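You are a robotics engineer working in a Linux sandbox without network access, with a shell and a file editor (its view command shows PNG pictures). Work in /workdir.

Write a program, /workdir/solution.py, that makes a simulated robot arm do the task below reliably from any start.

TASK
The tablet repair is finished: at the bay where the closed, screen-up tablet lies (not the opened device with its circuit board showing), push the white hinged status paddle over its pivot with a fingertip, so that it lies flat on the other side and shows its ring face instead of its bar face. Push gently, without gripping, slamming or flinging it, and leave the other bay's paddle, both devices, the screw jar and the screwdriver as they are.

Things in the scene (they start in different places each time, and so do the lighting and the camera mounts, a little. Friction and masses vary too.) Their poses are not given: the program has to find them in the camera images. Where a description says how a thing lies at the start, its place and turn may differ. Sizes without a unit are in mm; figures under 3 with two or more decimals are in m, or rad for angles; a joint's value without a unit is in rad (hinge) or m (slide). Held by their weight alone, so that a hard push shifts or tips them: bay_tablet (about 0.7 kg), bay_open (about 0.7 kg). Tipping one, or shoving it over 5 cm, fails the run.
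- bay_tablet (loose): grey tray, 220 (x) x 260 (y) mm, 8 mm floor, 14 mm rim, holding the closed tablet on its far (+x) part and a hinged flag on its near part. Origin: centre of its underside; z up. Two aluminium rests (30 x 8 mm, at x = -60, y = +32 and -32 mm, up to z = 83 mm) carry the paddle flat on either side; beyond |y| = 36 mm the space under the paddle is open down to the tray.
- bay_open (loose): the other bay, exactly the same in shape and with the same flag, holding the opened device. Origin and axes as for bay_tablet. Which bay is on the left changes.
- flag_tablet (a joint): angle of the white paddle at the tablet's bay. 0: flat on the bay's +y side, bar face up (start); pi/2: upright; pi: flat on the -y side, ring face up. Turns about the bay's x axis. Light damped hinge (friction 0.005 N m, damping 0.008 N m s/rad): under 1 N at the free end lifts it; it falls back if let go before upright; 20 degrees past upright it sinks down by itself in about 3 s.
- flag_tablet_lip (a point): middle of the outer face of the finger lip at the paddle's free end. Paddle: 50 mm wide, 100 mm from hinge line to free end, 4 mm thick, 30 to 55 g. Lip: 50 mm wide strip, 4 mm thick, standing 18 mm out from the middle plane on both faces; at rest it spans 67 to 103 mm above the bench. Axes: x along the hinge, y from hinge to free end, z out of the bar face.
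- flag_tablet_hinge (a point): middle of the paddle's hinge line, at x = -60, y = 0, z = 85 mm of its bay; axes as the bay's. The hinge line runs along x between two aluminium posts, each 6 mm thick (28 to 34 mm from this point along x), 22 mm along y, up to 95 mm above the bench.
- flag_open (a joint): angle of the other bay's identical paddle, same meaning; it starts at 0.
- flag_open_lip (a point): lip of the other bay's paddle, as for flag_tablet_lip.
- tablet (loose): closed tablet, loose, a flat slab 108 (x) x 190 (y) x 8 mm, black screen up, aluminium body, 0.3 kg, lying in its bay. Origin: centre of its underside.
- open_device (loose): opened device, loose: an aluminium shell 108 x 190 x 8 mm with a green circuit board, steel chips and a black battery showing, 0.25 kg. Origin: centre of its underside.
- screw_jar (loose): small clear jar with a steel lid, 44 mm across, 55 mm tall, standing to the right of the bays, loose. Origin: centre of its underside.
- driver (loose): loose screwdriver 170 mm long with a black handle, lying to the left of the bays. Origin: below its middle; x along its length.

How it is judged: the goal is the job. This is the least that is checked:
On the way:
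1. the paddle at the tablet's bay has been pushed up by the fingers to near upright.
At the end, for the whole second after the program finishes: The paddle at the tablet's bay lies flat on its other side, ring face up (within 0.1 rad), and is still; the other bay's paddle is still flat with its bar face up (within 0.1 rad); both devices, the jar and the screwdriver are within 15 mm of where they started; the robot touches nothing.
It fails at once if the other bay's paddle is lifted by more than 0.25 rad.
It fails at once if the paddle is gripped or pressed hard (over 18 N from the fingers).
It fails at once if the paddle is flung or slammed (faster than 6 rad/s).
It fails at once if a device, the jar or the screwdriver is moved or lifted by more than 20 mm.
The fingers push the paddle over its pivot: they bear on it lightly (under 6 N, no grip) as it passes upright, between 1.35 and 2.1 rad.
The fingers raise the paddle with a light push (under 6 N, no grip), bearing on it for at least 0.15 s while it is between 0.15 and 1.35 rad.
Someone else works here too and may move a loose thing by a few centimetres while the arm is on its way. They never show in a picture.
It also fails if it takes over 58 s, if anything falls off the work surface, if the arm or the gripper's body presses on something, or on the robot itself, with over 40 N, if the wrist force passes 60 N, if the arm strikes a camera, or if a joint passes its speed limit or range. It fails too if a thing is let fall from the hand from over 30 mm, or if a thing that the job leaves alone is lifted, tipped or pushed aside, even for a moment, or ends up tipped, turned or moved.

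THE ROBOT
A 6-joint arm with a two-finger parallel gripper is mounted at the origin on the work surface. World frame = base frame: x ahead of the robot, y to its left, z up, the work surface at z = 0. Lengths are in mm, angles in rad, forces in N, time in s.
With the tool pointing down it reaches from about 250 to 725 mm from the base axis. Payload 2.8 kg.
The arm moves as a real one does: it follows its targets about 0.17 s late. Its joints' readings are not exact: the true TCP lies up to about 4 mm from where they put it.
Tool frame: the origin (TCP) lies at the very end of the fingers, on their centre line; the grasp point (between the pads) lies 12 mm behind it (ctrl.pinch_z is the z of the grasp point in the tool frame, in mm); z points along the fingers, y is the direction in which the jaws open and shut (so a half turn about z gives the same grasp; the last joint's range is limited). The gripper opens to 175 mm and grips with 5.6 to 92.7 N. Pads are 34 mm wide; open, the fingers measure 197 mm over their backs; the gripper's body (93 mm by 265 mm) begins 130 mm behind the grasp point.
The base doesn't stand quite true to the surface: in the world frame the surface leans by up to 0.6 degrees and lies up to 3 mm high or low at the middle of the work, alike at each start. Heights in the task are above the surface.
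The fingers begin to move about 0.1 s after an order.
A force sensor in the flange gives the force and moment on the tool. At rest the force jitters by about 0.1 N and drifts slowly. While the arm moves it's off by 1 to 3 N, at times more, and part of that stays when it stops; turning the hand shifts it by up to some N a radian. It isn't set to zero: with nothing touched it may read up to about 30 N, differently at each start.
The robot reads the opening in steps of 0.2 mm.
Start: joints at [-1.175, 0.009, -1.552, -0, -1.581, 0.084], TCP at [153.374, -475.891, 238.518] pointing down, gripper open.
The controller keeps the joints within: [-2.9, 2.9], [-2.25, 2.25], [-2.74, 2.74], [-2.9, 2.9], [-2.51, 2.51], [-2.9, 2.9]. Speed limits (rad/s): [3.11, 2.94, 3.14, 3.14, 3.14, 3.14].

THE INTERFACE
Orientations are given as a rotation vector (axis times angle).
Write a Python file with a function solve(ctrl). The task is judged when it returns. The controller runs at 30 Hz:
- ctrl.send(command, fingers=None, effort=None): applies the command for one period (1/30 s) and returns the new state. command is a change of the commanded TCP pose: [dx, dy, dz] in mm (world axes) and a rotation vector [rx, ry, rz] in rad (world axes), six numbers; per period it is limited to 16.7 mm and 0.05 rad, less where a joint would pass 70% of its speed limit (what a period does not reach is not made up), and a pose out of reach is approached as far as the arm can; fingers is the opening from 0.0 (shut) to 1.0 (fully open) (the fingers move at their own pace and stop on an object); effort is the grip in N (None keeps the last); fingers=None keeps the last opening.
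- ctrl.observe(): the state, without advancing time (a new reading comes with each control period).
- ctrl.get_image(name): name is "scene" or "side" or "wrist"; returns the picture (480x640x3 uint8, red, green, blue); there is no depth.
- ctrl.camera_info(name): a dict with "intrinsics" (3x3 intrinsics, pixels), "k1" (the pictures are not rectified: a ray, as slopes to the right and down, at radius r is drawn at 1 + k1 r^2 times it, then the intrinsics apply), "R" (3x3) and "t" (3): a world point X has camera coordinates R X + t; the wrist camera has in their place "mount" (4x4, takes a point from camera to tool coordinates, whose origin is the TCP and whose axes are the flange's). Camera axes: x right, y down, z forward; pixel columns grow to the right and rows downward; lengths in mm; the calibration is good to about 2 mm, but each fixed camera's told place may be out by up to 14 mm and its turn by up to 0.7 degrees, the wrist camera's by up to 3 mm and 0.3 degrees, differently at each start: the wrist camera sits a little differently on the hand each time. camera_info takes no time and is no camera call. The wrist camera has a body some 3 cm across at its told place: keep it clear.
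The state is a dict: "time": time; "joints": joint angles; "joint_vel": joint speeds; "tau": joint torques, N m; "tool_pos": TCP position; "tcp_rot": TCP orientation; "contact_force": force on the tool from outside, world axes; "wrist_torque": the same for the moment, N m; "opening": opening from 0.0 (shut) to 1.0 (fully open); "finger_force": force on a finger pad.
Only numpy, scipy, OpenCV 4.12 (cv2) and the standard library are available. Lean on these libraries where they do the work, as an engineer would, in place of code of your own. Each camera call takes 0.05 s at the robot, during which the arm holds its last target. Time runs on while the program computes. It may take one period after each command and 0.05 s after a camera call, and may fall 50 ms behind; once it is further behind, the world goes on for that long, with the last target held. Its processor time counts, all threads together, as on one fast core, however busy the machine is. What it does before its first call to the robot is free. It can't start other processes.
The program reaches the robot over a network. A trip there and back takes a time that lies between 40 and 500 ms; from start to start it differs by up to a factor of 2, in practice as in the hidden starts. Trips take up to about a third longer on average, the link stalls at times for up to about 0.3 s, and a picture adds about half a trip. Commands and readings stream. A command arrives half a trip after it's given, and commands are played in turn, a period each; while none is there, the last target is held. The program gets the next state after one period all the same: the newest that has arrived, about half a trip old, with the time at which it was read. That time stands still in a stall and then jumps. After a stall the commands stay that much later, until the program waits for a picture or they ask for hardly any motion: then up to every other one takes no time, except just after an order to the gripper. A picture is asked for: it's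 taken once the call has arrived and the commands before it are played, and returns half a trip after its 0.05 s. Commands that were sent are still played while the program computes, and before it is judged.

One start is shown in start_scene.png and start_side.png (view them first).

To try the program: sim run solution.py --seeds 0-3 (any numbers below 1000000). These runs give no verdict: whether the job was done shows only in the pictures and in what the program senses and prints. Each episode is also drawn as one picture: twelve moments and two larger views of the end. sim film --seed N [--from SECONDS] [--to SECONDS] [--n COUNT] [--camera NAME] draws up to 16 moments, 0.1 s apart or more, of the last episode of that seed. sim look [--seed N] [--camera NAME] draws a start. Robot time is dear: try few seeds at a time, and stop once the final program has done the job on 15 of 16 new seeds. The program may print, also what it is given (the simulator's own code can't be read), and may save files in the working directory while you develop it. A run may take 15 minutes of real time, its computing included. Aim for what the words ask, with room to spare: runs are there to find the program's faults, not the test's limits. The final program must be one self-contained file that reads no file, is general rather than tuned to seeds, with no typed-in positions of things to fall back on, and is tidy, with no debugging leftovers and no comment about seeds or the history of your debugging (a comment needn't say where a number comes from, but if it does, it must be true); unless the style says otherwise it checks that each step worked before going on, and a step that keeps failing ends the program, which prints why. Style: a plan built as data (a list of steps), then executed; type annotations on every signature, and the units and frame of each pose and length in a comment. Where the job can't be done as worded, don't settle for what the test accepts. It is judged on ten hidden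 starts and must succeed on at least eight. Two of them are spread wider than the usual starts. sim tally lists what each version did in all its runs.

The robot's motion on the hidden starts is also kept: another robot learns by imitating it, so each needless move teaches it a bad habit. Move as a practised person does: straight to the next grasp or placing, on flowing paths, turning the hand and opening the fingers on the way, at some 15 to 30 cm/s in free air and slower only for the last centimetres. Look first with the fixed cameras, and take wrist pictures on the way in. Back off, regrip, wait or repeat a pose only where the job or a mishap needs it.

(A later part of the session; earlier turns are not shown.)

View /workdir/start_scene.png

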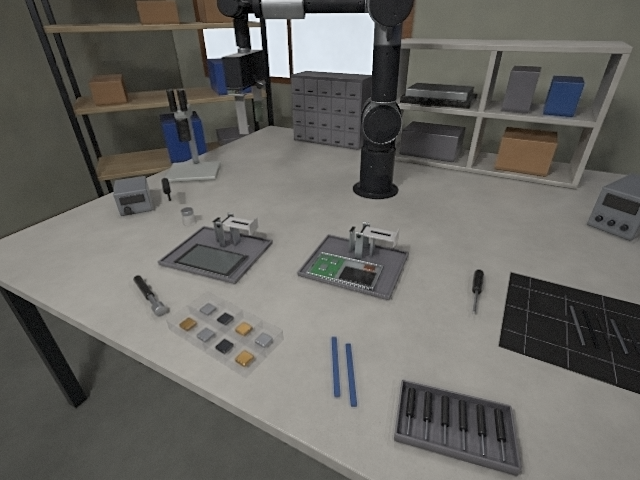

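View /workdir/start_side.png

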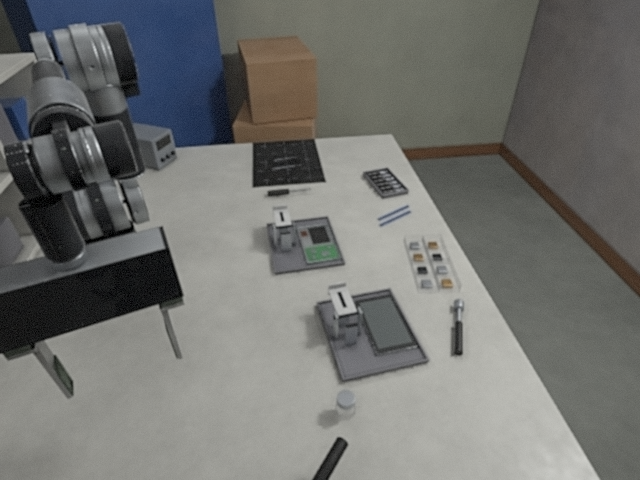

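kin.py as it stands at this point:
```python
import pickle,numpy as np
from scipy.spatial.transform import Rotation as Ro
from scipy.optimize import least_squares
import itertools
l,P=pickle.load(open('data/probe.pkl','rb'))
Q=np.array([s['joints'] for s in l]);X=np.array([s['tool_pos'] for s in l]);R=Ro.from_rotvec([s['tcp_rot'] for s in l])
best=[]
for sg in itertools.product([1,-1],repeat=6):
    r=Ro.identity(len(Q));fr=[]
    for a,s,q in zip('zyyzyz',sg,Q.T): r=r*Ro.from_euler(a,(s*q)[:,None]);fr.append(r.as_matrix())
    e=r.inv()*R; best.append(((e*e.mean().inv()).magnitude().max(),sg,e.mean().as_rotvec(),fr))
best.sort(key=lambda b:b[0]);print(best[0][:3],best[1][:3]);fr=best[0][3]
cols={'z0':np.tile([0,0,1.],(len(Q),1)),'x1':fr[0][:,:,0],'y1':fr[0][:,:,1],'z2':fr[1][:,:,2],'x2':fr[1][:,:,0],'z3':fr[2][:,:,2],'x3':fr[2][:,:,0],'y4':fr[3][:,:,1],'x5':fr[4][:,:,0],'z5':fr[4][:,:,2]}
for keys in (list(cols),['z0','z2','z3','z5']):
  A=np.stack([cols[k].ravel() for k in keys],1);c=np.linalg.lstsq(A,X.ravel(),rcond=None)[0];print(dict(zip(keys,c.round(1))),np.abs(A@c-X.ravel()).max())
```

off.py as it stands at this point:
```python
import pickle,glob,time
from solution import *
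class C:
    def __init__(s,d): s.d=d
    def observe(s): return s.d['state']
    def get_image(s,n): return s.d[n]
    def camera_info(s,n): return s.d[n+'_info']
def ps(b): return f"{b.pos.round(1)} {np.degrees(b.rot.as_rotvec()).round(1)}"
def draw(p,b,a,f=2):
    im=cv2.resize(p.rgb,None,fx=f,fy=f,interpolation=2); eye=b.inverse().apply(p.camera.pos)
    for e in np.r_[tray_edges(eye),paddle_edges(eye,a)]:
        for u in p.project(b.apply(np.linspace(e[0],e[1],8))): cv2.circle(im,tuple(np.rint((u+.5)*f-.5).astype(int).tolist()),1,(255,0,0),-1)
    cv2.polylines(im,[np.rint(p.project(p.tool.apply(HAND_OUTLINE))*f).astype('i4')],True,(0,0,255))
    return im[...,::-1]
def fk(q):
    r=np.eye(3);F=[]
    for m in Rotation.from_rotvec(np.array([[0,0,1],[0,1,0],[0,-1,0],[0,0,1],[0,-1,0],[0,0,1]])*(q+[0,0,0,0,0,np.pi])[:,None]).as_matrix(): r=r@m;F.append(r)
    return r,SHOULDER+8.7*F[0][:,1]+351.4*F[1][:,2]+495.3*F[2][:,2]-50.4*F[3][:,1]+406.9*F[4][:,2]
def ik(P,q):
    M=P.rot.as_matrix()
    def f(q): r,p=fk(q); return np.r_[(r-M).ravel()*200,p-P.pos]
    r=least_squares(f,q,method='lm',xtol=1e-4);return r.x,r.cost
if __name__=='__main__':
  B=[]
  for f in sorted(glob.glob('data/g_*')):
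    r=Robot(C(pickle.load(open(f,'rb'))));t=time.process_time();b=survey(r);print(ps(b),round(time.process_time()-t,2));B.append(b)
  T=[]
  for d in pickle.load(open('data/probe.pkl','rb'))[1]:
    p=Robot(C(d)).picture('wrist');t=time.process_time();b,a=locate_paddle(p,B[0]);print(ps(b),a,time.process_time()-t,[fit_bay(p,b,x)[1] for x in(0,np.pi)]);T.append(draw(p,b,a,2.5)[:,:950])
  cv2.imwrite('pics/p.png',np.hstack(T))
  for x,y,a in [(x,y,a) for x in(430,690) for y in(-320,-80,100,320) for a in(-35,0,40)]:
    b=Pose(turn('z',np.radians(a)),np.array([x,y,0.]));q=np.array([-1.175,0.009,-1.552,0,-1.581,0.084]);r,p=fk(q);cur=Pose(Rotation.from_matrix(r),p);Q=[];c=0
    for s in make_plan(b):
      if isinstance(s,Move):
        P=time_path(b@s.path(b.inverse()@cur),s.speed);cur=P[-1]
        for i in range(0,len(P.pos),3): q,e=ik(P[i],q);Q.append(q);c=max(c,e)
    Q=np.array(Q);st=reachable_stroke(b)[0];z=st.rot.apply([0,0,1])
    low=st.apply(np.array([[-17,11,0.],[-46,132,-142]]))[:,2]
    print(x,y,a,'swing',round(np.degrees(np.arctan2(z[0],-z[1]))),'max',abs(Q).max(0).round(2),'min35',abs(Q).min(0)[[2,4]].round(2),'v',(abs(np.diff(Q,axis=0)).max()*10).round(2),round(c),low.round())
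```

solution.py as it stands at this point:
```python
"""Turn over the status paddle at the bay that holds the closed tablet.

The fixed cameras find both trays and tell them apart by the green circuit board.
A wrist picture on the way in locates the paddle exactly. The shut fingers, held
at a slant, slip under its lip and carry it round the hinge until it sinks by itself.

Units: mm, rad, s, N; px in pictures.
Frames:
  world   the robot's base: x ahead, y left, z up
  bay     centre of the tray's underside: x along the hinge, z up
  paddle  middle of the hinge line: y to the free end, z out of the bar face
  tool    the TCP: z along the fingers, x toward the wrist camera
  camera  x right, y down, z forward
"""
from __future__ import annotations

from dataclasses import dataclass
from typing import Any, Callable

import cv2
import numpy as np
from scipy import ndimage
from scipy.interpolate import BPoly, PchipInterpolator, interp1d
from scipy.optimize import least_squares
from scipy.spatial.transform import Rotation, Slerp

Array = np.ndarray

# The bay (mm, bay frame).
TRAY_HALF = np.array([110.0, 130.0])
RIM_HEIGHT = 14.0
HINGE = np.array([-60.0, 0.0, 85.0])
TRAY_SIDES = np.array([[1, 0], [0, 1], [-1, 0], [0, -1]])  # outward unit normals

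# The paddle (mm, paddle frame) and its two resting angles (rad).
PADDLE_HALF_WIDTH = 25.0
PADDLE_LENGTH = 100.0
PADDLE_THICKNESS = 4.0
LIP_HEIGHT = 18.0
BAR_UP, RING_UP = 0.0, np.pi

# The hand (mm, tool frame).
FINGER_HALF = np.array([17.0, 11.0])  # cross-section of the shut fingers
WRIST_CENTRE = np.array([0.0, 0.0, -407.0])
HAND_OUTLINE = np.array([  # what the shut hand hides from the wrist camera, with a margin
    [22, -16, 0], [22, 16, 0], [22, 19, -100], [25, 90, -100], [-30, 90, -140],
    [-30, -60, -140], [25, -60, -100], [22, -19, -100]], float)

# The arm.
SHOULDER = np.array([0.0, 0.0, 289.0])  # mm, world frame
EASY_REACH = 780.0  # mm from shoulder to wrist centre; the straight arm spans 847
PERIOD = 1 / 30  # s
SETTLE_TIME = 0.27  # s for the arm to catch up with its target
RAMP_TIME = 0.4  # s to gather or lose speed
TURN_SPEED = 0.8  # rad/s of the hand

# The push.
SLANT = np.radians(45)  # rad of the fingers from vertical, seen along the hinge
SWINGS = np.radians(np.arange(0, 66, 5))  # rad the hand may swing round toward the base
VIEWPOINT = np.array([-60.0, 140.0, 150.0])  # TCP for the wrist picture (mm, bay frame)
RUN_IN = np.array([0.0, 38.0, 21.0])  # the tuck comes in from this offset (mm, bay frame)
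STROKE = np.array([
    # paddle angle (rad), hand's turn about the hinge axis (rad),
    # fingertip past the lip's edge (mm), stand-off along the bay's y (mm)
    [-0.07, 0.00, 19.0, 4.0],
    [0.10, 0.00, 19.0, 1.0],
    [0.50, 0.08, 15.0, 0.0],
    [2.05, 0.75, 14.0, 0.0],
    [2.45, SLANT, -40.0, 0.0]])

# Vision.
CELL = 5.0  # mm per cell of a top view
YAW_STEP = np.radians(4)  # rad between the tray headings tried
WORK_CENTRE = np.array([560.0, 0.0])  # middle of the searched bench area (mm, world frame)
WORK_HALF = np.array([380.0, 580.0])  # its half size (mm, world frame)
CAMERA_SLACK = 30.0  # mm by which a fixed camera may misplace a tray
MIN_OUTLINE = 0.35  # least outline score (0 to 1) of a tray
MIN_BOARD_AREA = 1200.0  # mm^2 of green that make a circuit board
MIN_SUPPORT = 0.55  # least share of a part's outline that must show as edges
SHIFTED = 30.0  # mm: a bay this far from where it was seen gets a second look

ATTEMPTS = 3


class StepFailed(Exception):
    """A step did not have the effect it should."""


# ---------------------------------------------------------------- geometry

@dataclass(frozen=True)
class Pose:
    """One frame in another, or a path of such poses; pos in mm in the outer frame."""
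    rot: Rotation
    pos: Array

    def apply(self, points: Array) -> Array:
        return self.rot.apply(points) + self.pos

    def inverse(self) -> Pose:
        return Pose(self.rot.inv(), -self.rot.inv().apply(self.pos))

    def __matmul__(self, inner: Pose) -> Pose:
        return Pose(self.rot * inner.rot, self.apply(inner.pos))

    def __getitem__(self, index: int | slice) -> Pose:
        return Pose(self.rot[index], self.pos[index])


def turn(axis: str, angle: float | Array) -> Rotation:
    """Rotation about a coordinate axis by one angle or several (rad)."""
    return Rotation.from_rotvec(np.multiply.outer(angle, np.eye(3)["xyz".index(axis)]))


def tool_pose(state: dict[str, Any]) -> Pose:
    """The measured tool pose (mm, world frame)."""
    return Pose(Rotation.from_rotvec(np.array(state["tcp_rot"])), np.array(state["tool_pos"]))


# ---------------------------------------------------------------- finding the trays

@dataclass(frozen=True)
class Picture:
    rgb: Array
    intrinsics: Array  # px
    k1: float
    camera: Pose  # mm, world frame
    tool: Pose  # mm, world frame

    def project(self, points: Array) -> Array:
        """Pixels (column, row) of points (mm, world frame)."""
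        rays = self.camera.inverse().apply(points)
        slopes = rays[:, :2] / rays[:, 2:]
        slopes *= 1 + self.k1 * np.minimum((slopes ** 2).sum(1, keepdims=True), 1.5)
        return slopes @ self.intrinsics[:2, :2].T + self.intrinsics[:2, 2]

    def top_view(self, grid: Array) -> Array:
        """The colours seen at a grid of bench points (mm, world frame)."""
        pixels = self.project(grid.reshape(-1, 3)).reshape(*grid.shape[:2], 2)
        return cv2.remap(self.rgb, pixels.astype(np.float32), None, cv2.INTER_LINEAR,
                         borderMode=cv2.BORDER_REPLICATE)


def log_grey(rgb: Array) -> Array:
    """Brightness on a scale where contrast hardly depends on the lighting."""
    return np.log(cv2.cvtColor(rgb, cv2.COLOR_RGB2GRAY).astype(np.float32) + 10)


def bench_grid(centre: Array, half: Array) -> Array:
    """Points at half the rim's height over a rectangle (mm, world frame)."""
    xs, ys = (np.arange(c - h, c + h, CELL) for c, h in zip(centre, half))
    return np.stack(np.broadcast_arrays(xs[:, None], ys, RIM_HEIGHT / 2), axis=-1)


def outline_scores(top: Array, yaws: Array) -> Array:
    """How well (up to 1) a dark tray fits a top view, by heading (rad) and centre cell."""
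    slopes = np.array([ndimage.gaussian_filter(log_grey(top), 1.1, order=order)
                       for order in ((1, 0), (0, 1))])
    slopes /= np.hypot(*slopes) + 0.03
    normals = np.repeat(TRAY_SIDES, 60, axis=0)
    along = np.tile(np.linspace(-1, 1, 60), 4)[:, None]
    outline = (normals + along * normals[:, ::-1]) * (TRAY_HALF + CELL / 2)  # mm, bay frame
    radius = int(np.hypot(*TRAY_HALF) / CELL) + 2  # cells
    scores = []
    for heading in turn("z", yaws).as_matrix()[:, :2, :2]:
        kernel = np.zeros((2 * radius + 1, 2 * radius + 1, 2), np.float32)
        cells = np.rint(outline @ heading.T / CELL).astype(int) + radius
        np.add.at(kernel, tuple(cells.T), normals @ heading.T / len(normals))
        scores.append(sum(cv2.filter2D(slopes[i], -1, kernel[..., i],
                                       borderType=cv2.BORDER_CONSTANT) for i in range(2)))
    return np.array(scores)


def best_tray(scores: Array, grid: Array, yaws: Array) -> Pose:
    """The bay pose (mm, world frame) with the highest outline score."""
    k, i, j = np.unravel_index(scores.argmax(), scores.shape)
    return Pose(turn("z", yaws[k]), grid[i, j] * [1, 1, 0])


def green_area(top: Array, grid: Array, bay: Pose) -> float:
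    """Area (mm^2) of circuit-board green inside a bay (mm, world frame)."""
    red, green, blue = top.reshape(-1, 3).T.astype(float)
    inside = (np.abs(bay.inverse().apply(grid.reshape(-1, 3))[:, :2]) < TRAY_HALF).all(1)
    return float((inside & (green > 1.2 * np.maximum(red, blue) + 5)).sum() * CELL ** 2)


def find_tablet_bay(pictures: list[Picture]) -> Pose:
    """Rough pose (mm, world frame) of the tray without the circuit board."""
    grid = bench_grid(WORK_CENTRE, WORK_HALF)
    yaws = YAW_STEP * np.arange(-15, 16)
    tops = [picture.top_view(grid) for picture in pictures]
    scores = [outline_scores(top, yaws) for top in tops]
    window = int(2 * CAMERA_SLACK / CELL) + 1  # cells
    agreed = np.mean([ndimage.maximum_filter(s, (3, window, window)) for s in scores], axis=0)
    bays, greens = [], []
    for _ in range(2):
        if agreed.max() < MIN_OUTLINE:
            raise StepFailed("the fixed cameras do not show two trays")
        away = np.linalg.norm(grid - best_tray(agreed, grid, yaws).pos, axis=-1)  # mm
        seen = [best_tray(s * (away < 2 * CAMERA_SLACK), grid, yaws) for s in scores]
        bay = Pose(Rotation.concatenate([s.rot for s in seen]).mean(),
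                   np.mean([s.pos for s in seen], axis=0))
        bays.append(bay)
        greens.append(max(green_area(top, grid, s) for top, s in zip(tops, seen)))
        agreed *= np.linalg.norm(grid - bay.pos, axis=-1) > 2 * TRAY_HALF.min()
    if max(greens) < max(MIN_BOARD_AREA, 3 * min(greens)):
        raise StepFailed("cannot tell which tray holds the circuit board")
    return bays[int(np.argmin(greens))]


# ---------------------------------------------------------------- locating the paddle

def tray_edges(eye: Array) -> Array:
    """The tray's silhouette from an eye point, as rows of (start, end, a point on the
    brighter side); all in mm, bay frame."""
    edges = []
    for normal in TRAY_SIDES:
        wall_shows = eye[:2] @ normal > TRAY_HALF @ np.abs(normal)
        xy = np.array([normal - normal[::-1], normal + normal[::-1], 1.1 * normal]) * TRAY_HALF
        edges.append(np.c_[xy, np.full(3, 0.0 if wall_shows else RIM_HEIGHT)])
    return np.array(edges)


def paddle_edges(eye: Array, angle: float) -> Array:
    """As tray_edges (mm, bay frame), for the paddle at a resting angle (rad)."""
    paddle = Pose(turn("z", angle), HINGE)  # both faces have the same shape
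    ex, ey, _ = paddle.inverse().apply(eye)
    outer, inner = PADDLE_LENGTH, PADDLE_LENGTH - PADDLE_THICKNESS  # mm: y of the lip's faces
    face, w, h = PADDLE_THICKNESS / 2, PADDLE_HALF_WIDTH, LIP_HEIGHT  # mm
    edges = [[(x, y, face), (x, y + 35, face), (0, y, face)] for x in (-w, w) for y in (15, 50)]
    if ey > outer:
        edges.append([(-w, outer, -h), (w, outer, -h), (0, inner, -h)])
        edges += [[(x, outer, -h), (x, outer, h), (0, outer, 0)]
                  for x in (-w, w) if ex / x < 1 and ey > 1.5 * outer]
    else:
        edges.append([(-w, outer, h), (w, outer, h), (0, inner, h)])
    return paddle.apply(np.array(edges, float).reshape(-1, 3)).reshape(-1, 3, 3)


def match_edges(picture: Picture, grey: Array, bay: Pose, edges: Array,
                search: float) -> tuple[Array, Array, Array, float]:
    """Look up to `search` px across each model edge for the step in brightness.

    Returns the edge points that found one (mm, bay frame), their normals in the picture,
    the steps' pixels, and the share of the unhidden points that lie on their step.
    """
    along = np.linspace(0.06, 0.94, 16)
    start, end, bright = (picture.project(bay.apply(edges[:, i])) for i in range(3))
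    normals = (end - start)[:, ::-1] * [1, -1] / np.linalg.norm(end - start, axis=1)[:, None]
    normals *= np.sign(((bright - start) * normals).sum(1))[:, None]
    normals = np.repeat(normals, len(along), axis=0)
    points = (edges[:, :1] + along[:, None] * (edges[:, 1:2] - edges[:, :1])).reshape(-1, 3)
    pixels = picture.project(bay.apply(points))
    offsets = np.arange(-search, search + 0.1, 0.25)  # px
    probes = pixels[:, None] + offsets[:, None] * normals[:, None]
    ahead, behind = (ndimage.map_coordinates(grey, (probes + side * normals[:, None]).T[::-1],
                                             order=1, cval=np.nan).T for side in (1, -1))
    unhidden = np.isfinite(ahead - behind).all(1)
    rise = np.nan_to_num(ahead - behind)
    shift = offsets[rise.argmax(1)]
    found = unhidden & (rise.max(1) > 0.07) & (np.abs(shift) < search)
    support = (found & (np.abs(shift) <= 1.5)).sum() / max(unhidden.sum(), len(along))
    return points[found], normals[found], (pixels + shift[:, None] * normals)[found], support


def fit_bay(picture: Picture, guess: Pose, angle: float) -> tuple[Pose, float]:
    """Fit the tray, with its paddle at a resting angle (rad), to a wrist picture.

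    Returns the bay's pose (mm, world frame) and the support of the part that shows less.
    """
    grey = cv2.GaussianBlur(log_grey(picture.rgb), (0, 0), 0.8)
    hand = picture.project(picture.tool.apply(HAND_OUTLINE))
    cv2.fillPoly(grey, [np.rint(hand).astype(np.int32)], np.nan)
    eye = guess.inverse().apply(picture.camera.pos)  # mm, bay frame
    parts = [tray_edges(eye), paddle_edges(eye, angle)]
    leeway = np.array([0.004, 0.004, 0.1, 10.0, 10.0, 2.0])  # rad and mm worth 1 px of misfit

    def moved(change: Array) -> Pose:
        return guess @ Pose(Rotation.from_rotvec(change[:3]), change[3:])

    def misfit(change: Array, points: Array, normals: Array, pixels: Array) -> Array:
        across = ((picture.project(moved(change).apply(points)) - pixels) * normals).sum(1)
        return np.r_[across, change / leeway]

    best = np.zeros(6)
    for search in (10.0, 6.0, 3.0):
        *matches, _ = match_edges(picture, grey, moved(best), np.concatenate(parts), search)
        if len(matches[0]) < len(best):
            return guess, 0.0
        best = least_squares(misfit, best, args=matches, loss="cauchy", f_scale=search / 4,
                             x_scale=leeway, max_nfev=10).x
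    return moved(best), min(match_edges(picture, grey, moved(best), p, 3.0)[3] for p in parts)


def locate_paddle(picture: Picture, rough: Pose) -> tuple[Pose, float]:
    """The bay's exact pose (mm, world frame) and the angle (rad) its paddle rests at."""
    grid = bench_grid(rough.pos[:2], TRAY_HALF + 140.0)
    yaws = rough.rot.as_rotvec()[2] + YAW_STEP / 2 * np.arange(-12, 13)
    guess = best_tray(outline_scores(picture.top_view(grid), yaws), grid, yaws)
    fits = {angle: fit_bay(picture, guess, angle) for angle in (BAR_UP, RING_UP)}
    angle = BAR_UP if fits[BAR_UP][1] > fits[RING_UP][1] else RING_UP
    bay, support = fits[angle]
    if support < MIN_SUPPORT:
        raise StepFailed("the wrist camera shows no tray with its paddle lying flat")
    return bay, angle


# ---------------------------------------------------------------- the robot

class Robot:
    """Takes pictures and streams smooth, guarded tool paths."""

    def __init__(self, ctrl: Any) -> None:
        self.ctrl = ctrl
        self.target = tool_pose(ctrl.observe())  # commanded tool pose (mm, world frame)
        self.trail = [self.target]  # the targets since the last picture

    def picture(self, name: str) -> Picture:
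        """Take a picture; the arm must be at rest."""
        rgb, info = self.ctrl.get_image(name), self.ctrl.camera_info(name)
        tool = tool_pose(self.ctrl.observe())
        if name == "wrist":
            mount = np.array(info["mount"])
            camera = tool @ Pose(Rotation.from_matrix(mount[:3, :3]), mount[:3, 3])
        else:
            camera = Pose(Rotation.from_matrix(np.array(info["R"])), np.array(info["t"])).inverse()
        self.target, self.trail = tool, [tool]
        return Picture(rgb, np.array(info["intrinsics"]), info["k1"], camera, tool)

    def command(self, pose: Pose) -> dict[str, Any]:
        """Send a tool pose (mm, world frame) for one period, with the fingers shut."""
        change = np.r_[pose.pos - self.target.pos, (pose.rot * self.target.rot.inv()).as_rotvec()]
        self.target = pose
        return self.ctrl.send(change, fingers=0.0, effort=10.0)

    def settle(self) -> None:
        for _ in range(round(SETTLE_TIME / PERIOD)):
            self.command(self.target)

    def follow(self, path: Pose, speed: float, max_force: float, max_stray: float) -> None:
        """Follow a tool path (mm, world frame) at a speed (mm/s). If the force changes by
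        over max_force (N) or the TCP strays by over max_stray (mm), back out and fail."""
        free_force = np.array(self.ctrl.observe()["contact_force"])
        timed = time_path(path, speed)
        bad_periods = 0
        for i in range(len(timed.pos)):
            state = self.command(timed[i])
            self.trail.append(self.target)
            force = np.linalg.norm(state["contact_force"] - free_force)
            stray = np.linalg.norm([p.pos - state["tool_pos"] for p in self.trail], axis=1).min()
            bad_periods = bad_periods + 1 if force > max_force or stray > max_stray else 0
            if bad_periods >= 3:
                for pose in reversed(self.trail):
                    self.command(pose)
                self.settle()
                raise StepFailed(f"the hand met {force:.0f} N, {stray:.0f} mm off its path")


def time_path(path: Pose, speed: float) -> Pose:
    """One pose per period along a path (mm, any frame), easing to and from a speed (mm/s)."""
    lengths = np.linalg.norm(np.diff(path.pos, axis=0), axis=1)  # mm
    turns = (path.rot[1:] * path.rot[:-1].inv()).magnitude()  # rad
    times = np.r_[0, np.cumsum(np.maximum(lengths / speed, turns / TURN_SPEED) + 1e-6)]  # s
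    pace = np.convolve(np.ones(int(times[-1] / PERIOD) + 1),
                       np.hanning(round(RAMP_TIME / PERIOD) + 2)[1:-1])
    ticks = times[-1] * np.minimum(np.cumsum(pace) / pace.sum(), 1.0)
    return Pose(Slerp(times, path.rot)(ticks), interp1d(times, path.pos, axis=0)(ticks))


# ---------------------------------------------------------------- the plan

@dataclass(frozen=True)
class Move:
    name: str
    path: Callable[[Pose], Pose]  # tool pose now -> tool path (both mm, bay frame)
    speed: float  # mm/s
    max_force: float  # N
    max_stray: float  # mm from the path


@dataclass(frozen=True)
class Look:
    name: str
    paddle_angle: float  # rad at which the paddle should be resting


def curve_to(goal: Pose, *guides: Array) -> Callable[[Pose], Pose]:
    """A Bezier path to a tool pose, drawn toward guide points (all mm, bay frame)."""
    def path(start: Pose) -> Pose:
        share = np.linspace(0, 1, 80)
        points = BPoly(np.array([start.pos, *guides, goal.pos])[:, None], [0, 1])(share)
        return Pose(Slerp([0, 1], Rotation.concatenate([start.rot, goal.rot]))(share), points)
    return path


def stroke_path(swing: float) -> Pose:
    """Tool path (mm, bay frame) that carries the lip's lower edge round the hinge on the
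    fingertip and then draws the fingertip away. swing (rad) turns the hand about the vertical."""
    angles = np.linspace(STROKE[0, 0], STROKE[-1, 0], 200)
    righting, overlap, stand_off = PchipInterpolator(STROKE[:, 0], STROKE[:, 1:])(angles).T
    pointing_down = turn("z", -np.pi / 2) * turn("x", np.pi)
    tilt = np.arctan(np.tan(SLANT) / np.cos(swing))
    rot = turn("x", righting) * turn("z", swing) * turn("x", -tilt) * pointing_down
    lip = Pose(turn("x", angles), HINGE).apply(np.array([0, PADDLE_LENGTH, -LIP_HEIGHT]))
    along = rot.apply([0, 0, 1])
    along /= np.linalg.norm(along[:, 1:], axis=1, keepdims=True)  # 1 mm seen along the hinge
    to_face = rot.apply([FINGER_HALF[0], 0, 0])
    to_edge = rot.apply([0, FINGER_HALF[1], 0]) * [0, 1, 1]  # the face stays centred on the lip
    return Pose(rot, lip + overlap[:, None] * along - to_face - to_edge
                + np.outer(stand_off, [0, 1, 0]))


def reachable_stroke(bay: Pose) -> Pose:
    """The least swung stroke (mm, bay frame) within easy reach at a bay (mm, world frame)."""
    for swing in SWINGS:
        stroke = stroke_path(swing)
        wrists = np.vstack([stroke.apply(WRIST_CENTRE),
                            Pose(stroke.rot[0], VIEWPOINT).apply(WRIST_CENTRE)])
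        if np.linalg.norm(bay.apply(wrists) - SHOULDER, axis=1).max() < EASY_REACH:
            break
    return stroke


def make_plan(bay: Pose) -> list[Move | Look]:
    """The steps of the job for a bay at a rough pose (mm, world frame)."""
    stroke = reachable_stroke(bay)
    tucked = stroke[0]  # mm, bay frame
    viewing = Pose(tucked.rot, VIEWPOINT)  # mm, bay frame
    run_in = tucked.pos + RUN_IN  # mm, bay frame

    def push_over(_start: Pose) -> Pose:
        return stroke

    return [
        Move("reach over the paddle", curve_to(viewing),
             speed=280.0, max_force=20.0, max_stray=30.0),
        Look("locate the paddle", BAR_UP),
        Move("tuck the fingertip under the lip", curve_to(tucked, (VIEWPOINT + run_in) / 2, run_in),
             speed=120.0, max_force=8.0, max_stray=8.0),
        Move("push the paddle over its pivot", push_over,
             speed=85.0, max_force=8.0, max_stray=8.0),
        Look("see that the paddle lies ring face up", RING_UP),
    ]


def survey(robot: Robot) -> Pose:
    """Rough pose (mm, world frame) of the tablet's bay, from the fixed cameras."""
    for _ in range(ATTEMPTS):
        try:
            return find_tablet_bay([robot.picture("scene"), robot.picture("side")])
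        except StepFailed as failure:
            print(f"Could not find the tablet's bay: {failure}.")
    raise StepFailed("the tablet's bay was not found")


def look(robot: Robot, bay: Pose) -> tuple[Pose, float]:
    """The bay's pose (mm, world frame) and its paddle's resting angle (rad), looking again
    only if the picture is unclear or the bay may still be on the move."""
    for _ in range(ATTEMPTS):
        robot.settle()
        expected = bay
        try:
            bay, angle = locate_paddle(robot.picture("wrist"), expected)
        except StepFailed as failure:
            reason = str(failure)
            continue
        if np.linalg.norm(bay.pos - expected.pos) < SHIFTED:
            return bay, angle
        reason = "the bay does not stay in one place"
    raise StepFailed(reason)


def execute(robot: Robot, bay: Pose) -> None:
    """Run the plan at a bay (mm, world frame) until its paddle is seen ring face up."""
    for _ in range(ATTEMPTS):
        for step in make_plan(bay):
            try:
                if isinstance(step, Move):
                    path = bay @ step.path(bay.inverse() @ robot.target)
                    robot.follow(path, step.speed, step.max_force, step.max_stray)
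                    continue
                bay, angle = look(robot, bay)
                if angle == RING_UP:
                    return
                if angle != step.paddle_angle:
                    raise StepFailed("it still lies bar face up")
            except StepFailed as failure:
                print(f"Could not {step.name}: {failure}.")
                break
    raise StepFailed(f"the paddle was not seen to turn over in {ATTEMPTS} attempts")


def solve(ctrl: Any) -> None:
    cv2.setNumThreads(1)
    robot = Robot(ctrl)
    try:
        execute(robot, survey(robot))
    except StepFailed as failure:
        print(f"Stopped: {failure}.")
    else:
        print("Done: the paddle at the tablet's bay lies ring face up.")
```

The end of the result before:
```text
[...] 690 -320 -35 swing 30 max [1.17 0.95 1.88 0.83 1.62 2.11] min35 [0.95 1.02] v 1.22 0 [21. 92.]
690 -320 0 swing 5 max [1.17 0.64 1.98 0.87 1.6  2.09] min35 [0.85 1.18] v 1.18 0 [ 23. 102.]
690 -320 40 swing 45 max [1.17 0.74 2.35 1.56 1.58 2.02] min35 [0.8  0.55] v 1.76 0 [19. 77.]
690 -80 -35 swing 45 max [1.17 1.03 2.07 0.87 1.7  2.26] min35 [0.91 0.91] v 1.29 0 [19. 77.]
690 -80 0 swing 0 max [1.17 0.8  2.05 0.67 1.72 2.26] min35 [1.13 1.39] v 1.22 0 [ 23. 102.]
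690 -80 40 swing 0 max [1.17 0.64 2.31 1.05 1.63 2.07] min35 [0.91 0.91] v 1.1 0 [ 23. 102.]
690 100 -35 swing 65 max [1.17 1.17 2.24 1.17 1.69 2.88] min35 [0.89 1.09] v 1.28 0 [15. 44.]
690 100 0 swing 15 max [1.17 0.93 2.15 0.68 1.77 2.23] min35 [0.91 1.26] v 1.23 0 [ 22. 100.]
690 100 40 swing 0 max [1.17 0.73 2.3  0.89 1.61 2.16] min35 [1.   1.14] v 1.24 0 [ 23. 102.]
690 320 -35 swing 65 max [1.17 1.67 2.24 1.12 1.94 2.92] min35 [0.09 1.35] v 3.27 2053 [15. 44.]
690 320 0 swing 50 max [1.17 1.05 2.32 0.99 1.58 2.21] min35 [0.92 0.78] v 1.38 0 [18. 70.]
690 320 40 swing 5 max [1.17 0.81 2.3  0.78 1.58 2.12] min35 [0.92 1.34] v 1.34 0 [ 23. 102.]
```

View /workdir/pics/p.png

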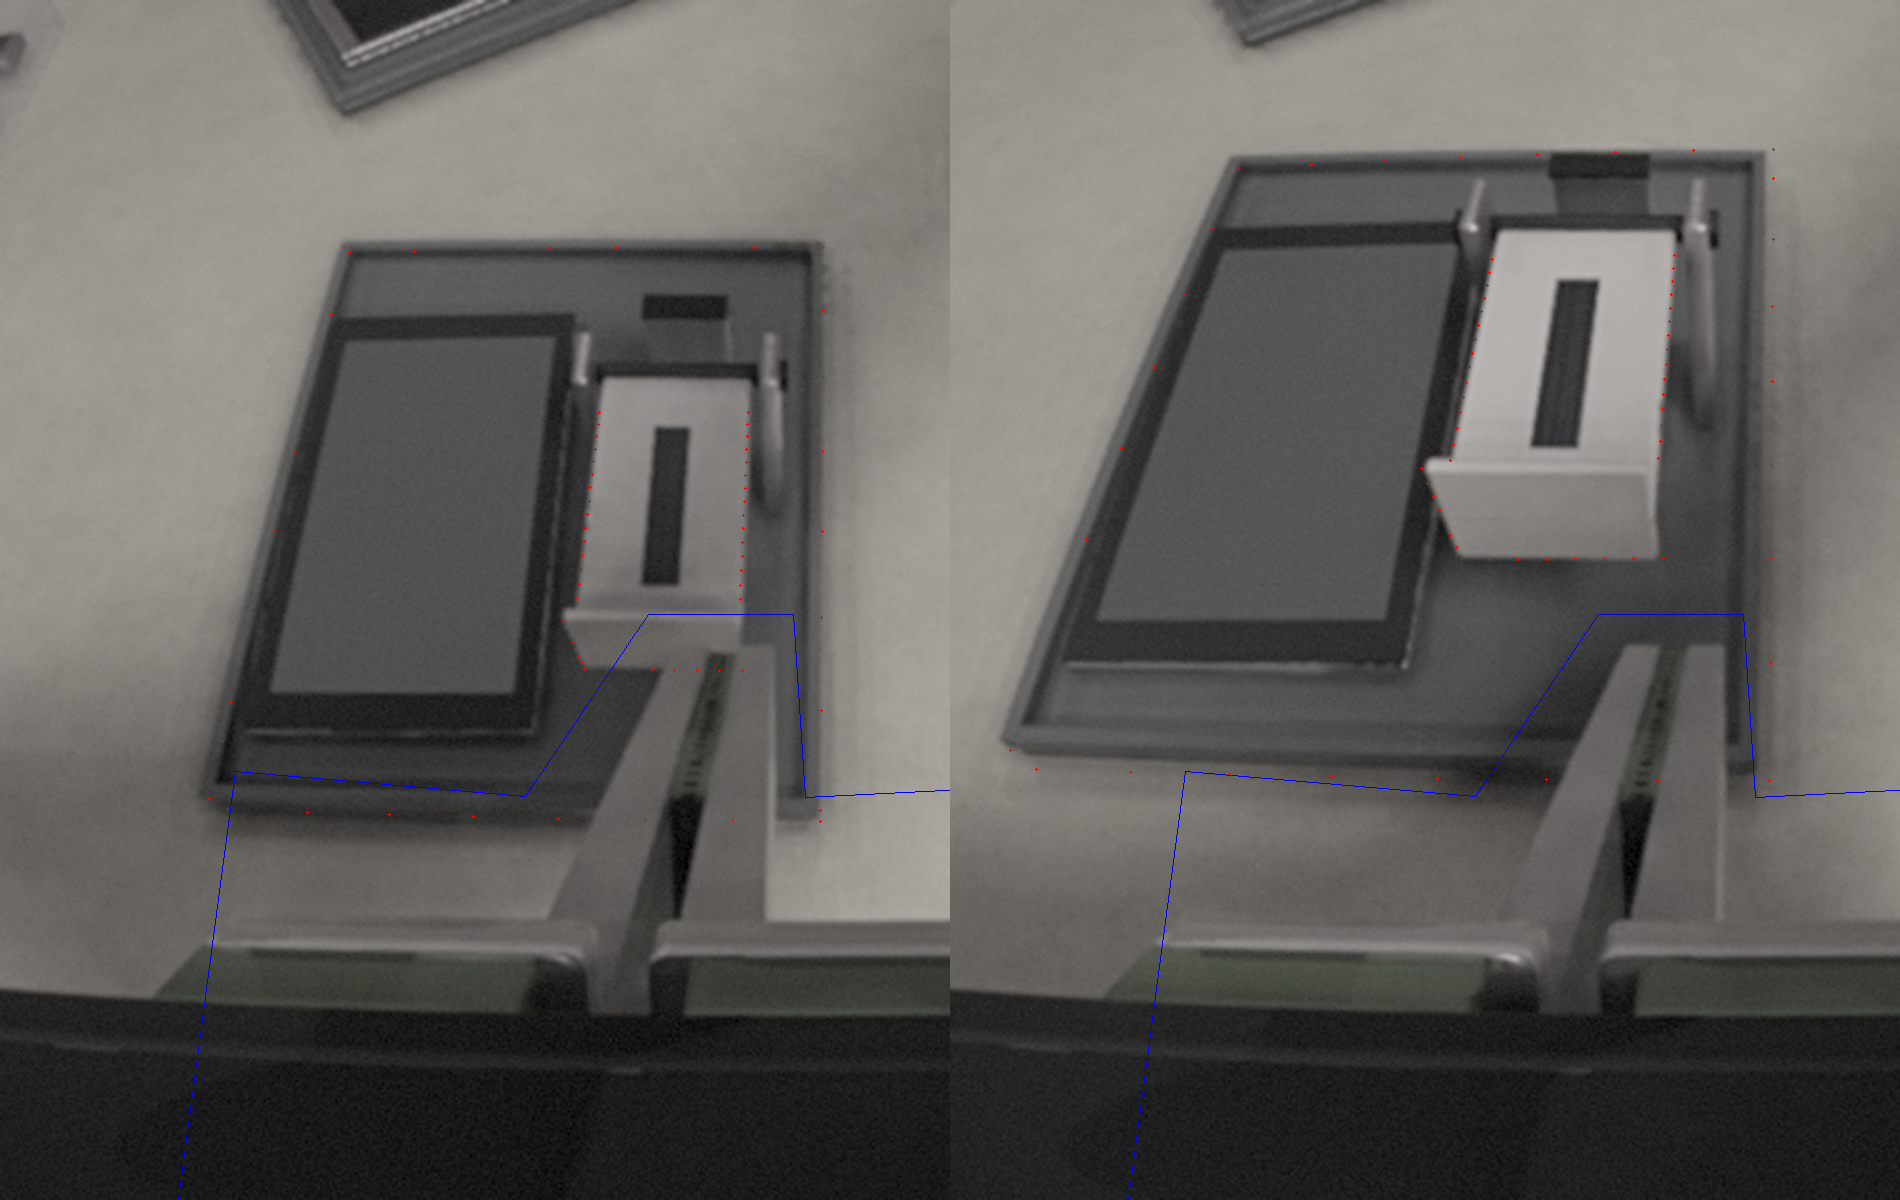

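```bash
cd /workdir; python3 - <<'E'
s=open('solution.py').read()
def rep(a,b):
    global s
    assert a in s,a
    s=s.replace(a,b)
rep("grey = cv2.GaussianBlur(log_grey(picture.rgb), (0, 0), 0.8)","grey = cv2.GaussianBlur(brightness(picture.rgb), (0, 0), 0.7)")
rep('''def log_grey(rgb: Array) -> Array:
    """Brightness on a scale where contrast hardly depends on the lighting."""
    return np.log(cv2.cvtColor(rgb, cv2.COLOR_RGB2GRAY).astype(np.float32) + 10)''','''def brightness(rgb: Array) -> Array:
    """Grey levels, kept away from zero so that their ratios are steady."""
    return cv2.cvtColor(rgb, cv2.COLOR_RGB2GRAY).astype(np.float32) + 10''')
rep("log_grey(top)","np.log(brightness(top))")
rep("(rise.max(1) > 0.07)","(rise.max(1) > 0.05 * ahead.mean(1))")
rep("[-60.0, 140.0, 150.0]","[-60.0, 160.0, 135.0]")
rep("[22, -16, 0], [22, 16, 0]","[20, -15, 0], [20, 15, 0]")
open('solution.py','w').write(s)
E
cat > off2.py <<'E'
from off import *
T=[];U=[]
for d in pickle.load(open('data/probe.pkl','rb'))[1]:
    p=Robot(C(d)).picture('wrist');b,a=locate_paddle(p,Pose(turn('z',-.14),np.array([520,230,0.])));print(ps(b),b.apply([-60,100,67]),[fit_bay(p,b,x)[1] for x in(0,np.pi)]);T.append(draw(p,b,a,2.5)[:900,:950])
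    y=np.arange(-10,100,.1);g=cv2.GaussianBlur(brightness(p.rgb),(0,0),.7)
    from scipy.signal import find_peaks
    for P,v in ((np.c_[0*y-60,y,0*y+87],y),(np.c_[y-105,0*y+50,0*y+87],y-45)):
        f=abs(ndimage.gaussian_filter1d(ndimage.map_coordinates(g,p.project(b.apply(P)).T[::-1],order=3),4,order=1));print(v[find_peaks(f,height=1.2)[0]])
cv2.imwrite('pics/p.png',np.hstack(T))
E
python3 off2.py
```

View /workdir/pics/p.png

```text
[545.9 237.1  -1.2] [-0.1 -0.8 -8. ] [499.43228715 344.59536793  64.90745831] [np.float64(0.9166666666666666), np.float64(0.1875)]
[ 3.3 23.5 81.3]
[-48.5 -45.  -25.2  -5.3   5.7  25.   41.8]
[ 5.459e+02  2.371e+02 -4.000e-01] [ 0.  -0.9 -8. ] [499.30442894 344.48819587  65.72690398] [np.float64(1.0), np.float64(0.015625)]
[ 3.2 23.1 81.  88.9]
[-49.8 -37.5 -25.2  -5.2   6.   25.   28.7  34.6]
```

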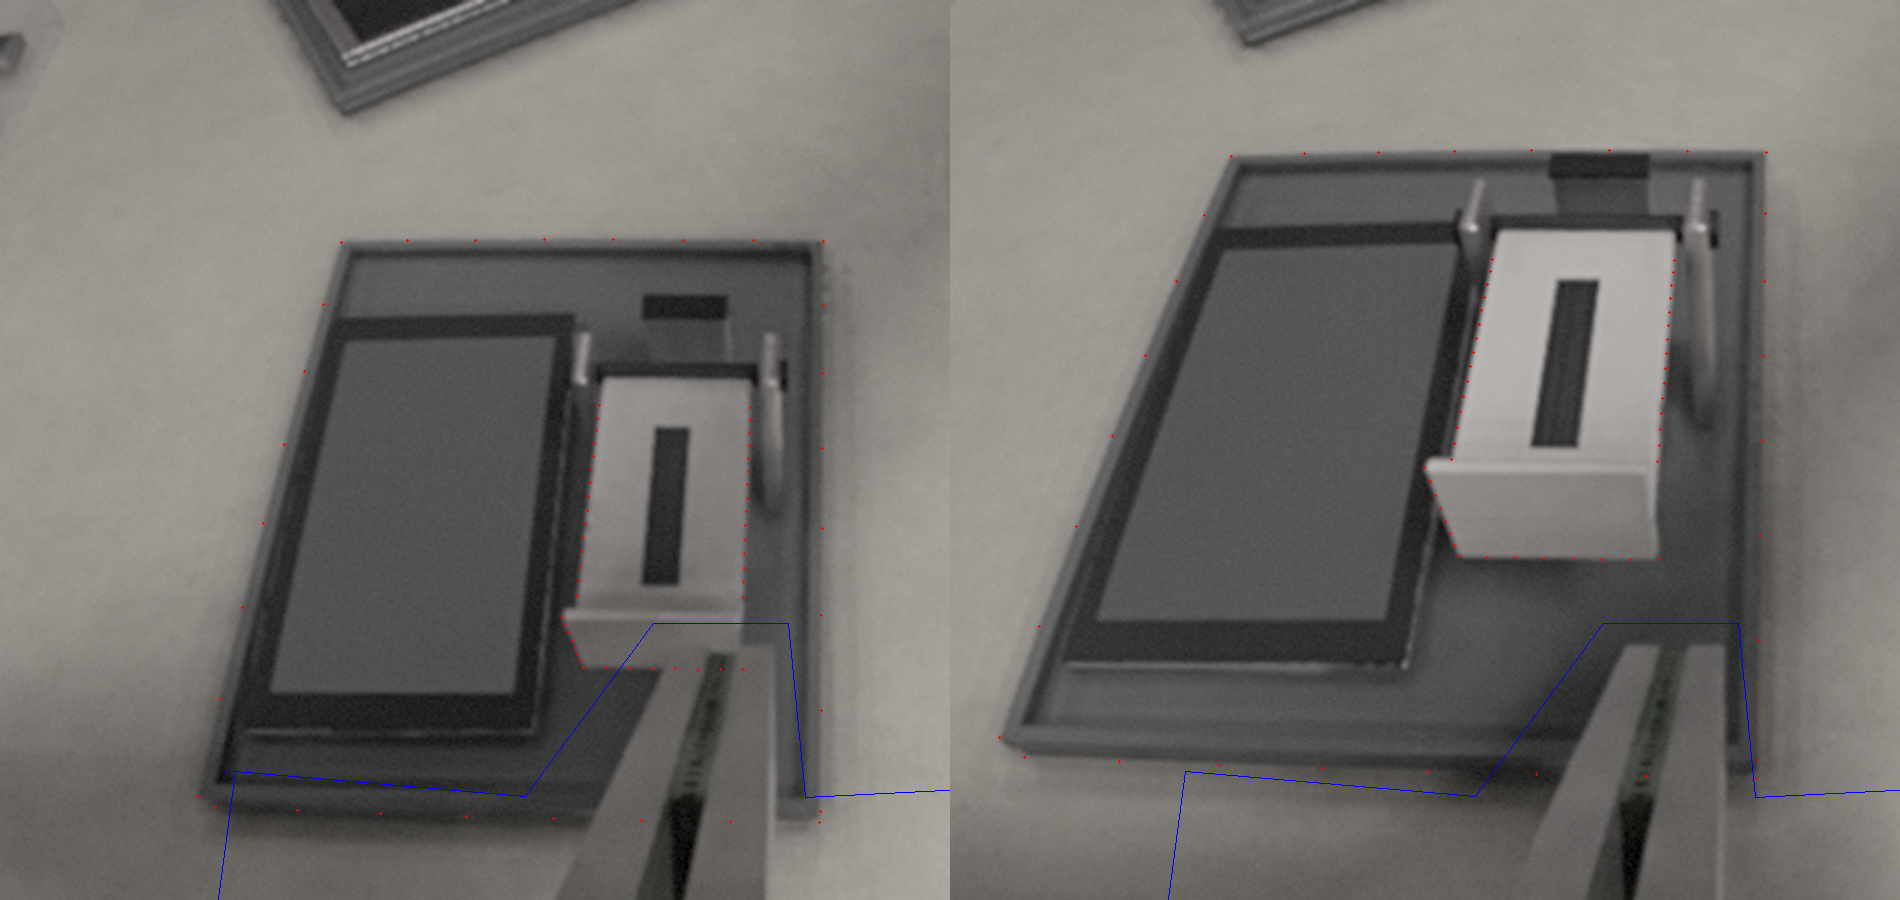

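```bash
cd /workdir; python3 - <<'E'
s=open('solution.py').read()
def rep(a,b):
    global s
    assert a in s,a
    s=s.replace(a,b)
rep("PADDLE_LENGTH = 100.0\n","PADDLE_ROOT = 3.0  # where the white face meets the black hinge pin\nPADDLE_LENGTH = 100.0\n")
rep("    if ey > outer:\n","    edges.append([(-w, PADDLE_ROOT, face), (w, PADDLE_ROOT, face), (0, inner, face)])\n    if ey > outer:\n")
rep('''SLANT = np.radians(45)  # rad of the fingers from vertical, seen along the hinge
SWINGS = np.radians(np.arange(0, 66, 5))  # rad the hand may swing round toward the base
''','''# Postures of the hand, best first (rad): the fingers' slant from vertical, seen along the
# hinge, and their swing about the vertical, which brings the wrist nearer the base.
POSTURES = np.radians(np.linspace([45, 0], [35, 55], 12))
''')
rep("EASY_REACH = 780.0","EASY_REACH = 790.0")
rep("hand's turn about the hinge axis (rad),","share of its slant that the hand has lost,")
rep("[0.50, 0.08,","[0.50, 0.10,");rep("[2.05, 0.75,","[2.05, 0.95,");rep("[2.45, SLANT,","[2.45, 1.00,")
rep("def stroke_path(swing: float)","def stroke_path(slant: float, swing: float)")
rep("draws the fingertip away. swing (rad) turns the hand about the vertical.","draws the fingertip away, for a posture of the hand (rad).")
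rep("np.tan(SLANT)","np.tan(slant)");rep('turn("x", righting)','turn("x", righting * slant)')
rep("for swing in SWINGS:\n        stroke = stroke_path(swing)","for slant, swing in POSTURES:\n        stroke = stroke_path(slant, swing)")
rep('''    def push_over(''','''    def reach_over(start: Pose) -> Pose:
        """Bow outward a little, so that the arm need not fold up beside its base."""
        ends = bay.apply(np.array([start.pos, viewing.pos]))  # mm, world frame
        guide = ends.mean(0)  # mm, world frame
        guide[:2] *= np.linalg.norm(ends[:, :2], axis=1).mean() / np.linalg.norm(guide[:2])
        guide[2] = ends[:, 2].max()
        return curve_to(viewing, bay.inverse().apply(guide))(start)

    def push_over(''')
rep('curve_to(viewing),','reach_over,')
rep("SHIFTED = 30.0","SHIFTED = 40.0")
open('solution.py','w').write(s)
E
python3 off.py | tail -26
cat > mkdev.sh <<'E'
# solution + recorder (development only)
cat solution.py > dev.py; cat >> dev.py <<'F'

import pickle as _pk, time as _tm
class _Rec:
    def __init__(s,c): s.c=c; s.log=[]; s.pics=[]
    def observe(s): return s.c.observe()
    def camera_info(s,n): return s.c.camera_info(n)
    def send(s,d,**k): st=s.c.send(d,**k); s.log.append((d,st)); return st
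    def get_image(s,n):
        im=s.c.get_image(n); s.pics.append({'n':n,n:im,n+'_info':s.c.camera_info(n),'state':s.c.observe(),'i':len(s.log)}); return im
_solve=solve
def solve(ctrl):
    r=_Rec(ctrl); _solve(r); r.get_image('scene'); r.get_image('side')
    _pk.dump((r.log,r.pics),open(f"data/r_{_tm.time_ns()}.pkl","wb"))
F
E
```

```text
[546.  237.1  -1.5] [-0.2 -0.8 -7.9] 0.0 0.11230700599999999 [np.float64(0.9166666666666666), np.float64(0.16666666666666666)]
[545.9 236.9  -0.6] [ 0. -1. -8.] 0.0 0.12044835599999981 [np.float64(1.0), np.float64(0.2125)]
430 -320 -35 swing 0 max [1.17 0.56 1.89 0.56 1.76 2.48] min35 [1.45 1.43] v 1.71 0 [ 23. 102.]
430 -320 0 swing 0 max [1.17 0.58 2.36 0.83 1.58 2.3 ] min35 [1.55 1.2 ] v 1.78 0 [ 23. 102.]
430 -320 40 swing 0 max [1.17 4.38 4.89 0.66 2.69 0.85] min35 [1.55 1.18] v 2.86 32 [ 23. 102.]
430 -80 -35 swing 0 max [1.17 0.74 2.   0.42 1.99 2.73] min35 [1.14 1.48] v 1.44 0 [ 23. 102.]
430 -80 0 swing 0 max [1.17 0.59 2.22 0.54 1.71 2.57] min35 [1.55 1.43] v 1.48 0 [ 23. 102.]
430 -80 40 swing 0 max [1.3  1.32 2.8  0.74 1.82 2.26] min35 [1.55 1.38] v 2.55 0 [ 23. 102.]
430 100 -35 swing 15 max [1.17 0.94 2.09 0.4  2.09 2.73] min35 [0.8  1.43] v 1.2 0 [ 23. 106.]
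430 100 0 swing 0 max [1.17 0.6  2.11 0.46 1.89 2.66] min35 [1.37 1.46] v 1.28 0 [ 23. 102.]
430 100 40 swing 0 max [1.42 1.04 2.5  0.64 1.69 2.49] min35 [1.55 1.37] v 1.86 0 [ 23. 102.]
430 320 -35 swing 55 max [1.42 1.51 2.02 0.72 2.2  2.95] min35 [0.06 1.46] v 3.85 89 [18. 86.]
430 320 0 swing 25 max [1.28 0.93 2.07 0.51 1.95 2.47] min35 [0.82 1.27] v 1.11 0 [ 22. 106.]
430 320 40 swing 0 max [1.47 0.71 2.24 0.57 1.74 2.48] min35 [1.49 1.43] v 1.27 0 [ 23. 102.]
690 -320 -35 swing 30 max [1.17 0.91 1.71 0.75 1.6  2.05] min35 [0.89 1.06] v 1.05 0 [ 22. 105.]
690 -320 0 swing 5 max [1.17 0.64 1.86 0.86 1.6  2.08] min35 [0.85 1.17] v 1.06 0 [ 23. 104.]
690 -320 40 swing 40 max [1.17 0.75 2.34 0.98 1.59 1.26] min35 [0.74 0.36] v 0.91 0 [ 21. 100.]
690 -80 -35 swing 45 max [1.17 0.96 1.98 0.76 1.67 2.13] min35 [0.84 0.96] v 1.09 0 [20. 97.]
690 -80 0 swing 0 max [1.17 0.81 1.87 0.67 1.73 2.26] min35 [1.09 1.38] v 1.05 0 [ 23. 102.]
690 -80 40 swing 0 max [1.17 0.6  2.25 1.05 1.63 2.07] min35 [0.91 0.91] v 1.04 0 [ 23. 102.]
690 100 -35 swing 55 max [1.17 1.36 1.96 0.84 1.88 2.41] min35 [0.22 1.08] v 1.98 0 [18. 86.]
690 100 0 swing 15 max [1.17 0.91 1.9  0.65 1.76 2.21] min35 [0.87 1.27] v 1.04 0 [ 23. 106.]
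690 100 40 swing 0 max [1.17 0.54 2.13 0.89 1.61 2.16] min35 [1.   1.14] v 0.96 0 [ 23. 102.]
690 320 -35 swing 55 max [1.17 2.08 1.89 0.89 2.18 2.07] min35 [0.07 1.41] v 3.16 4424 [18. 86.]
690 320 0 swing 55 max [1.17 0.92 2.03 0.93 1.58 2.05] min35 [0.99 0.78] v 0.86 0 [18. 86.]
690 320 40 swing 0 max [1.17 0.8  2.02 0.75 1.67 2.15] min35 [0.78 1.36] v 0.91 0 [ 23. 102.]
```

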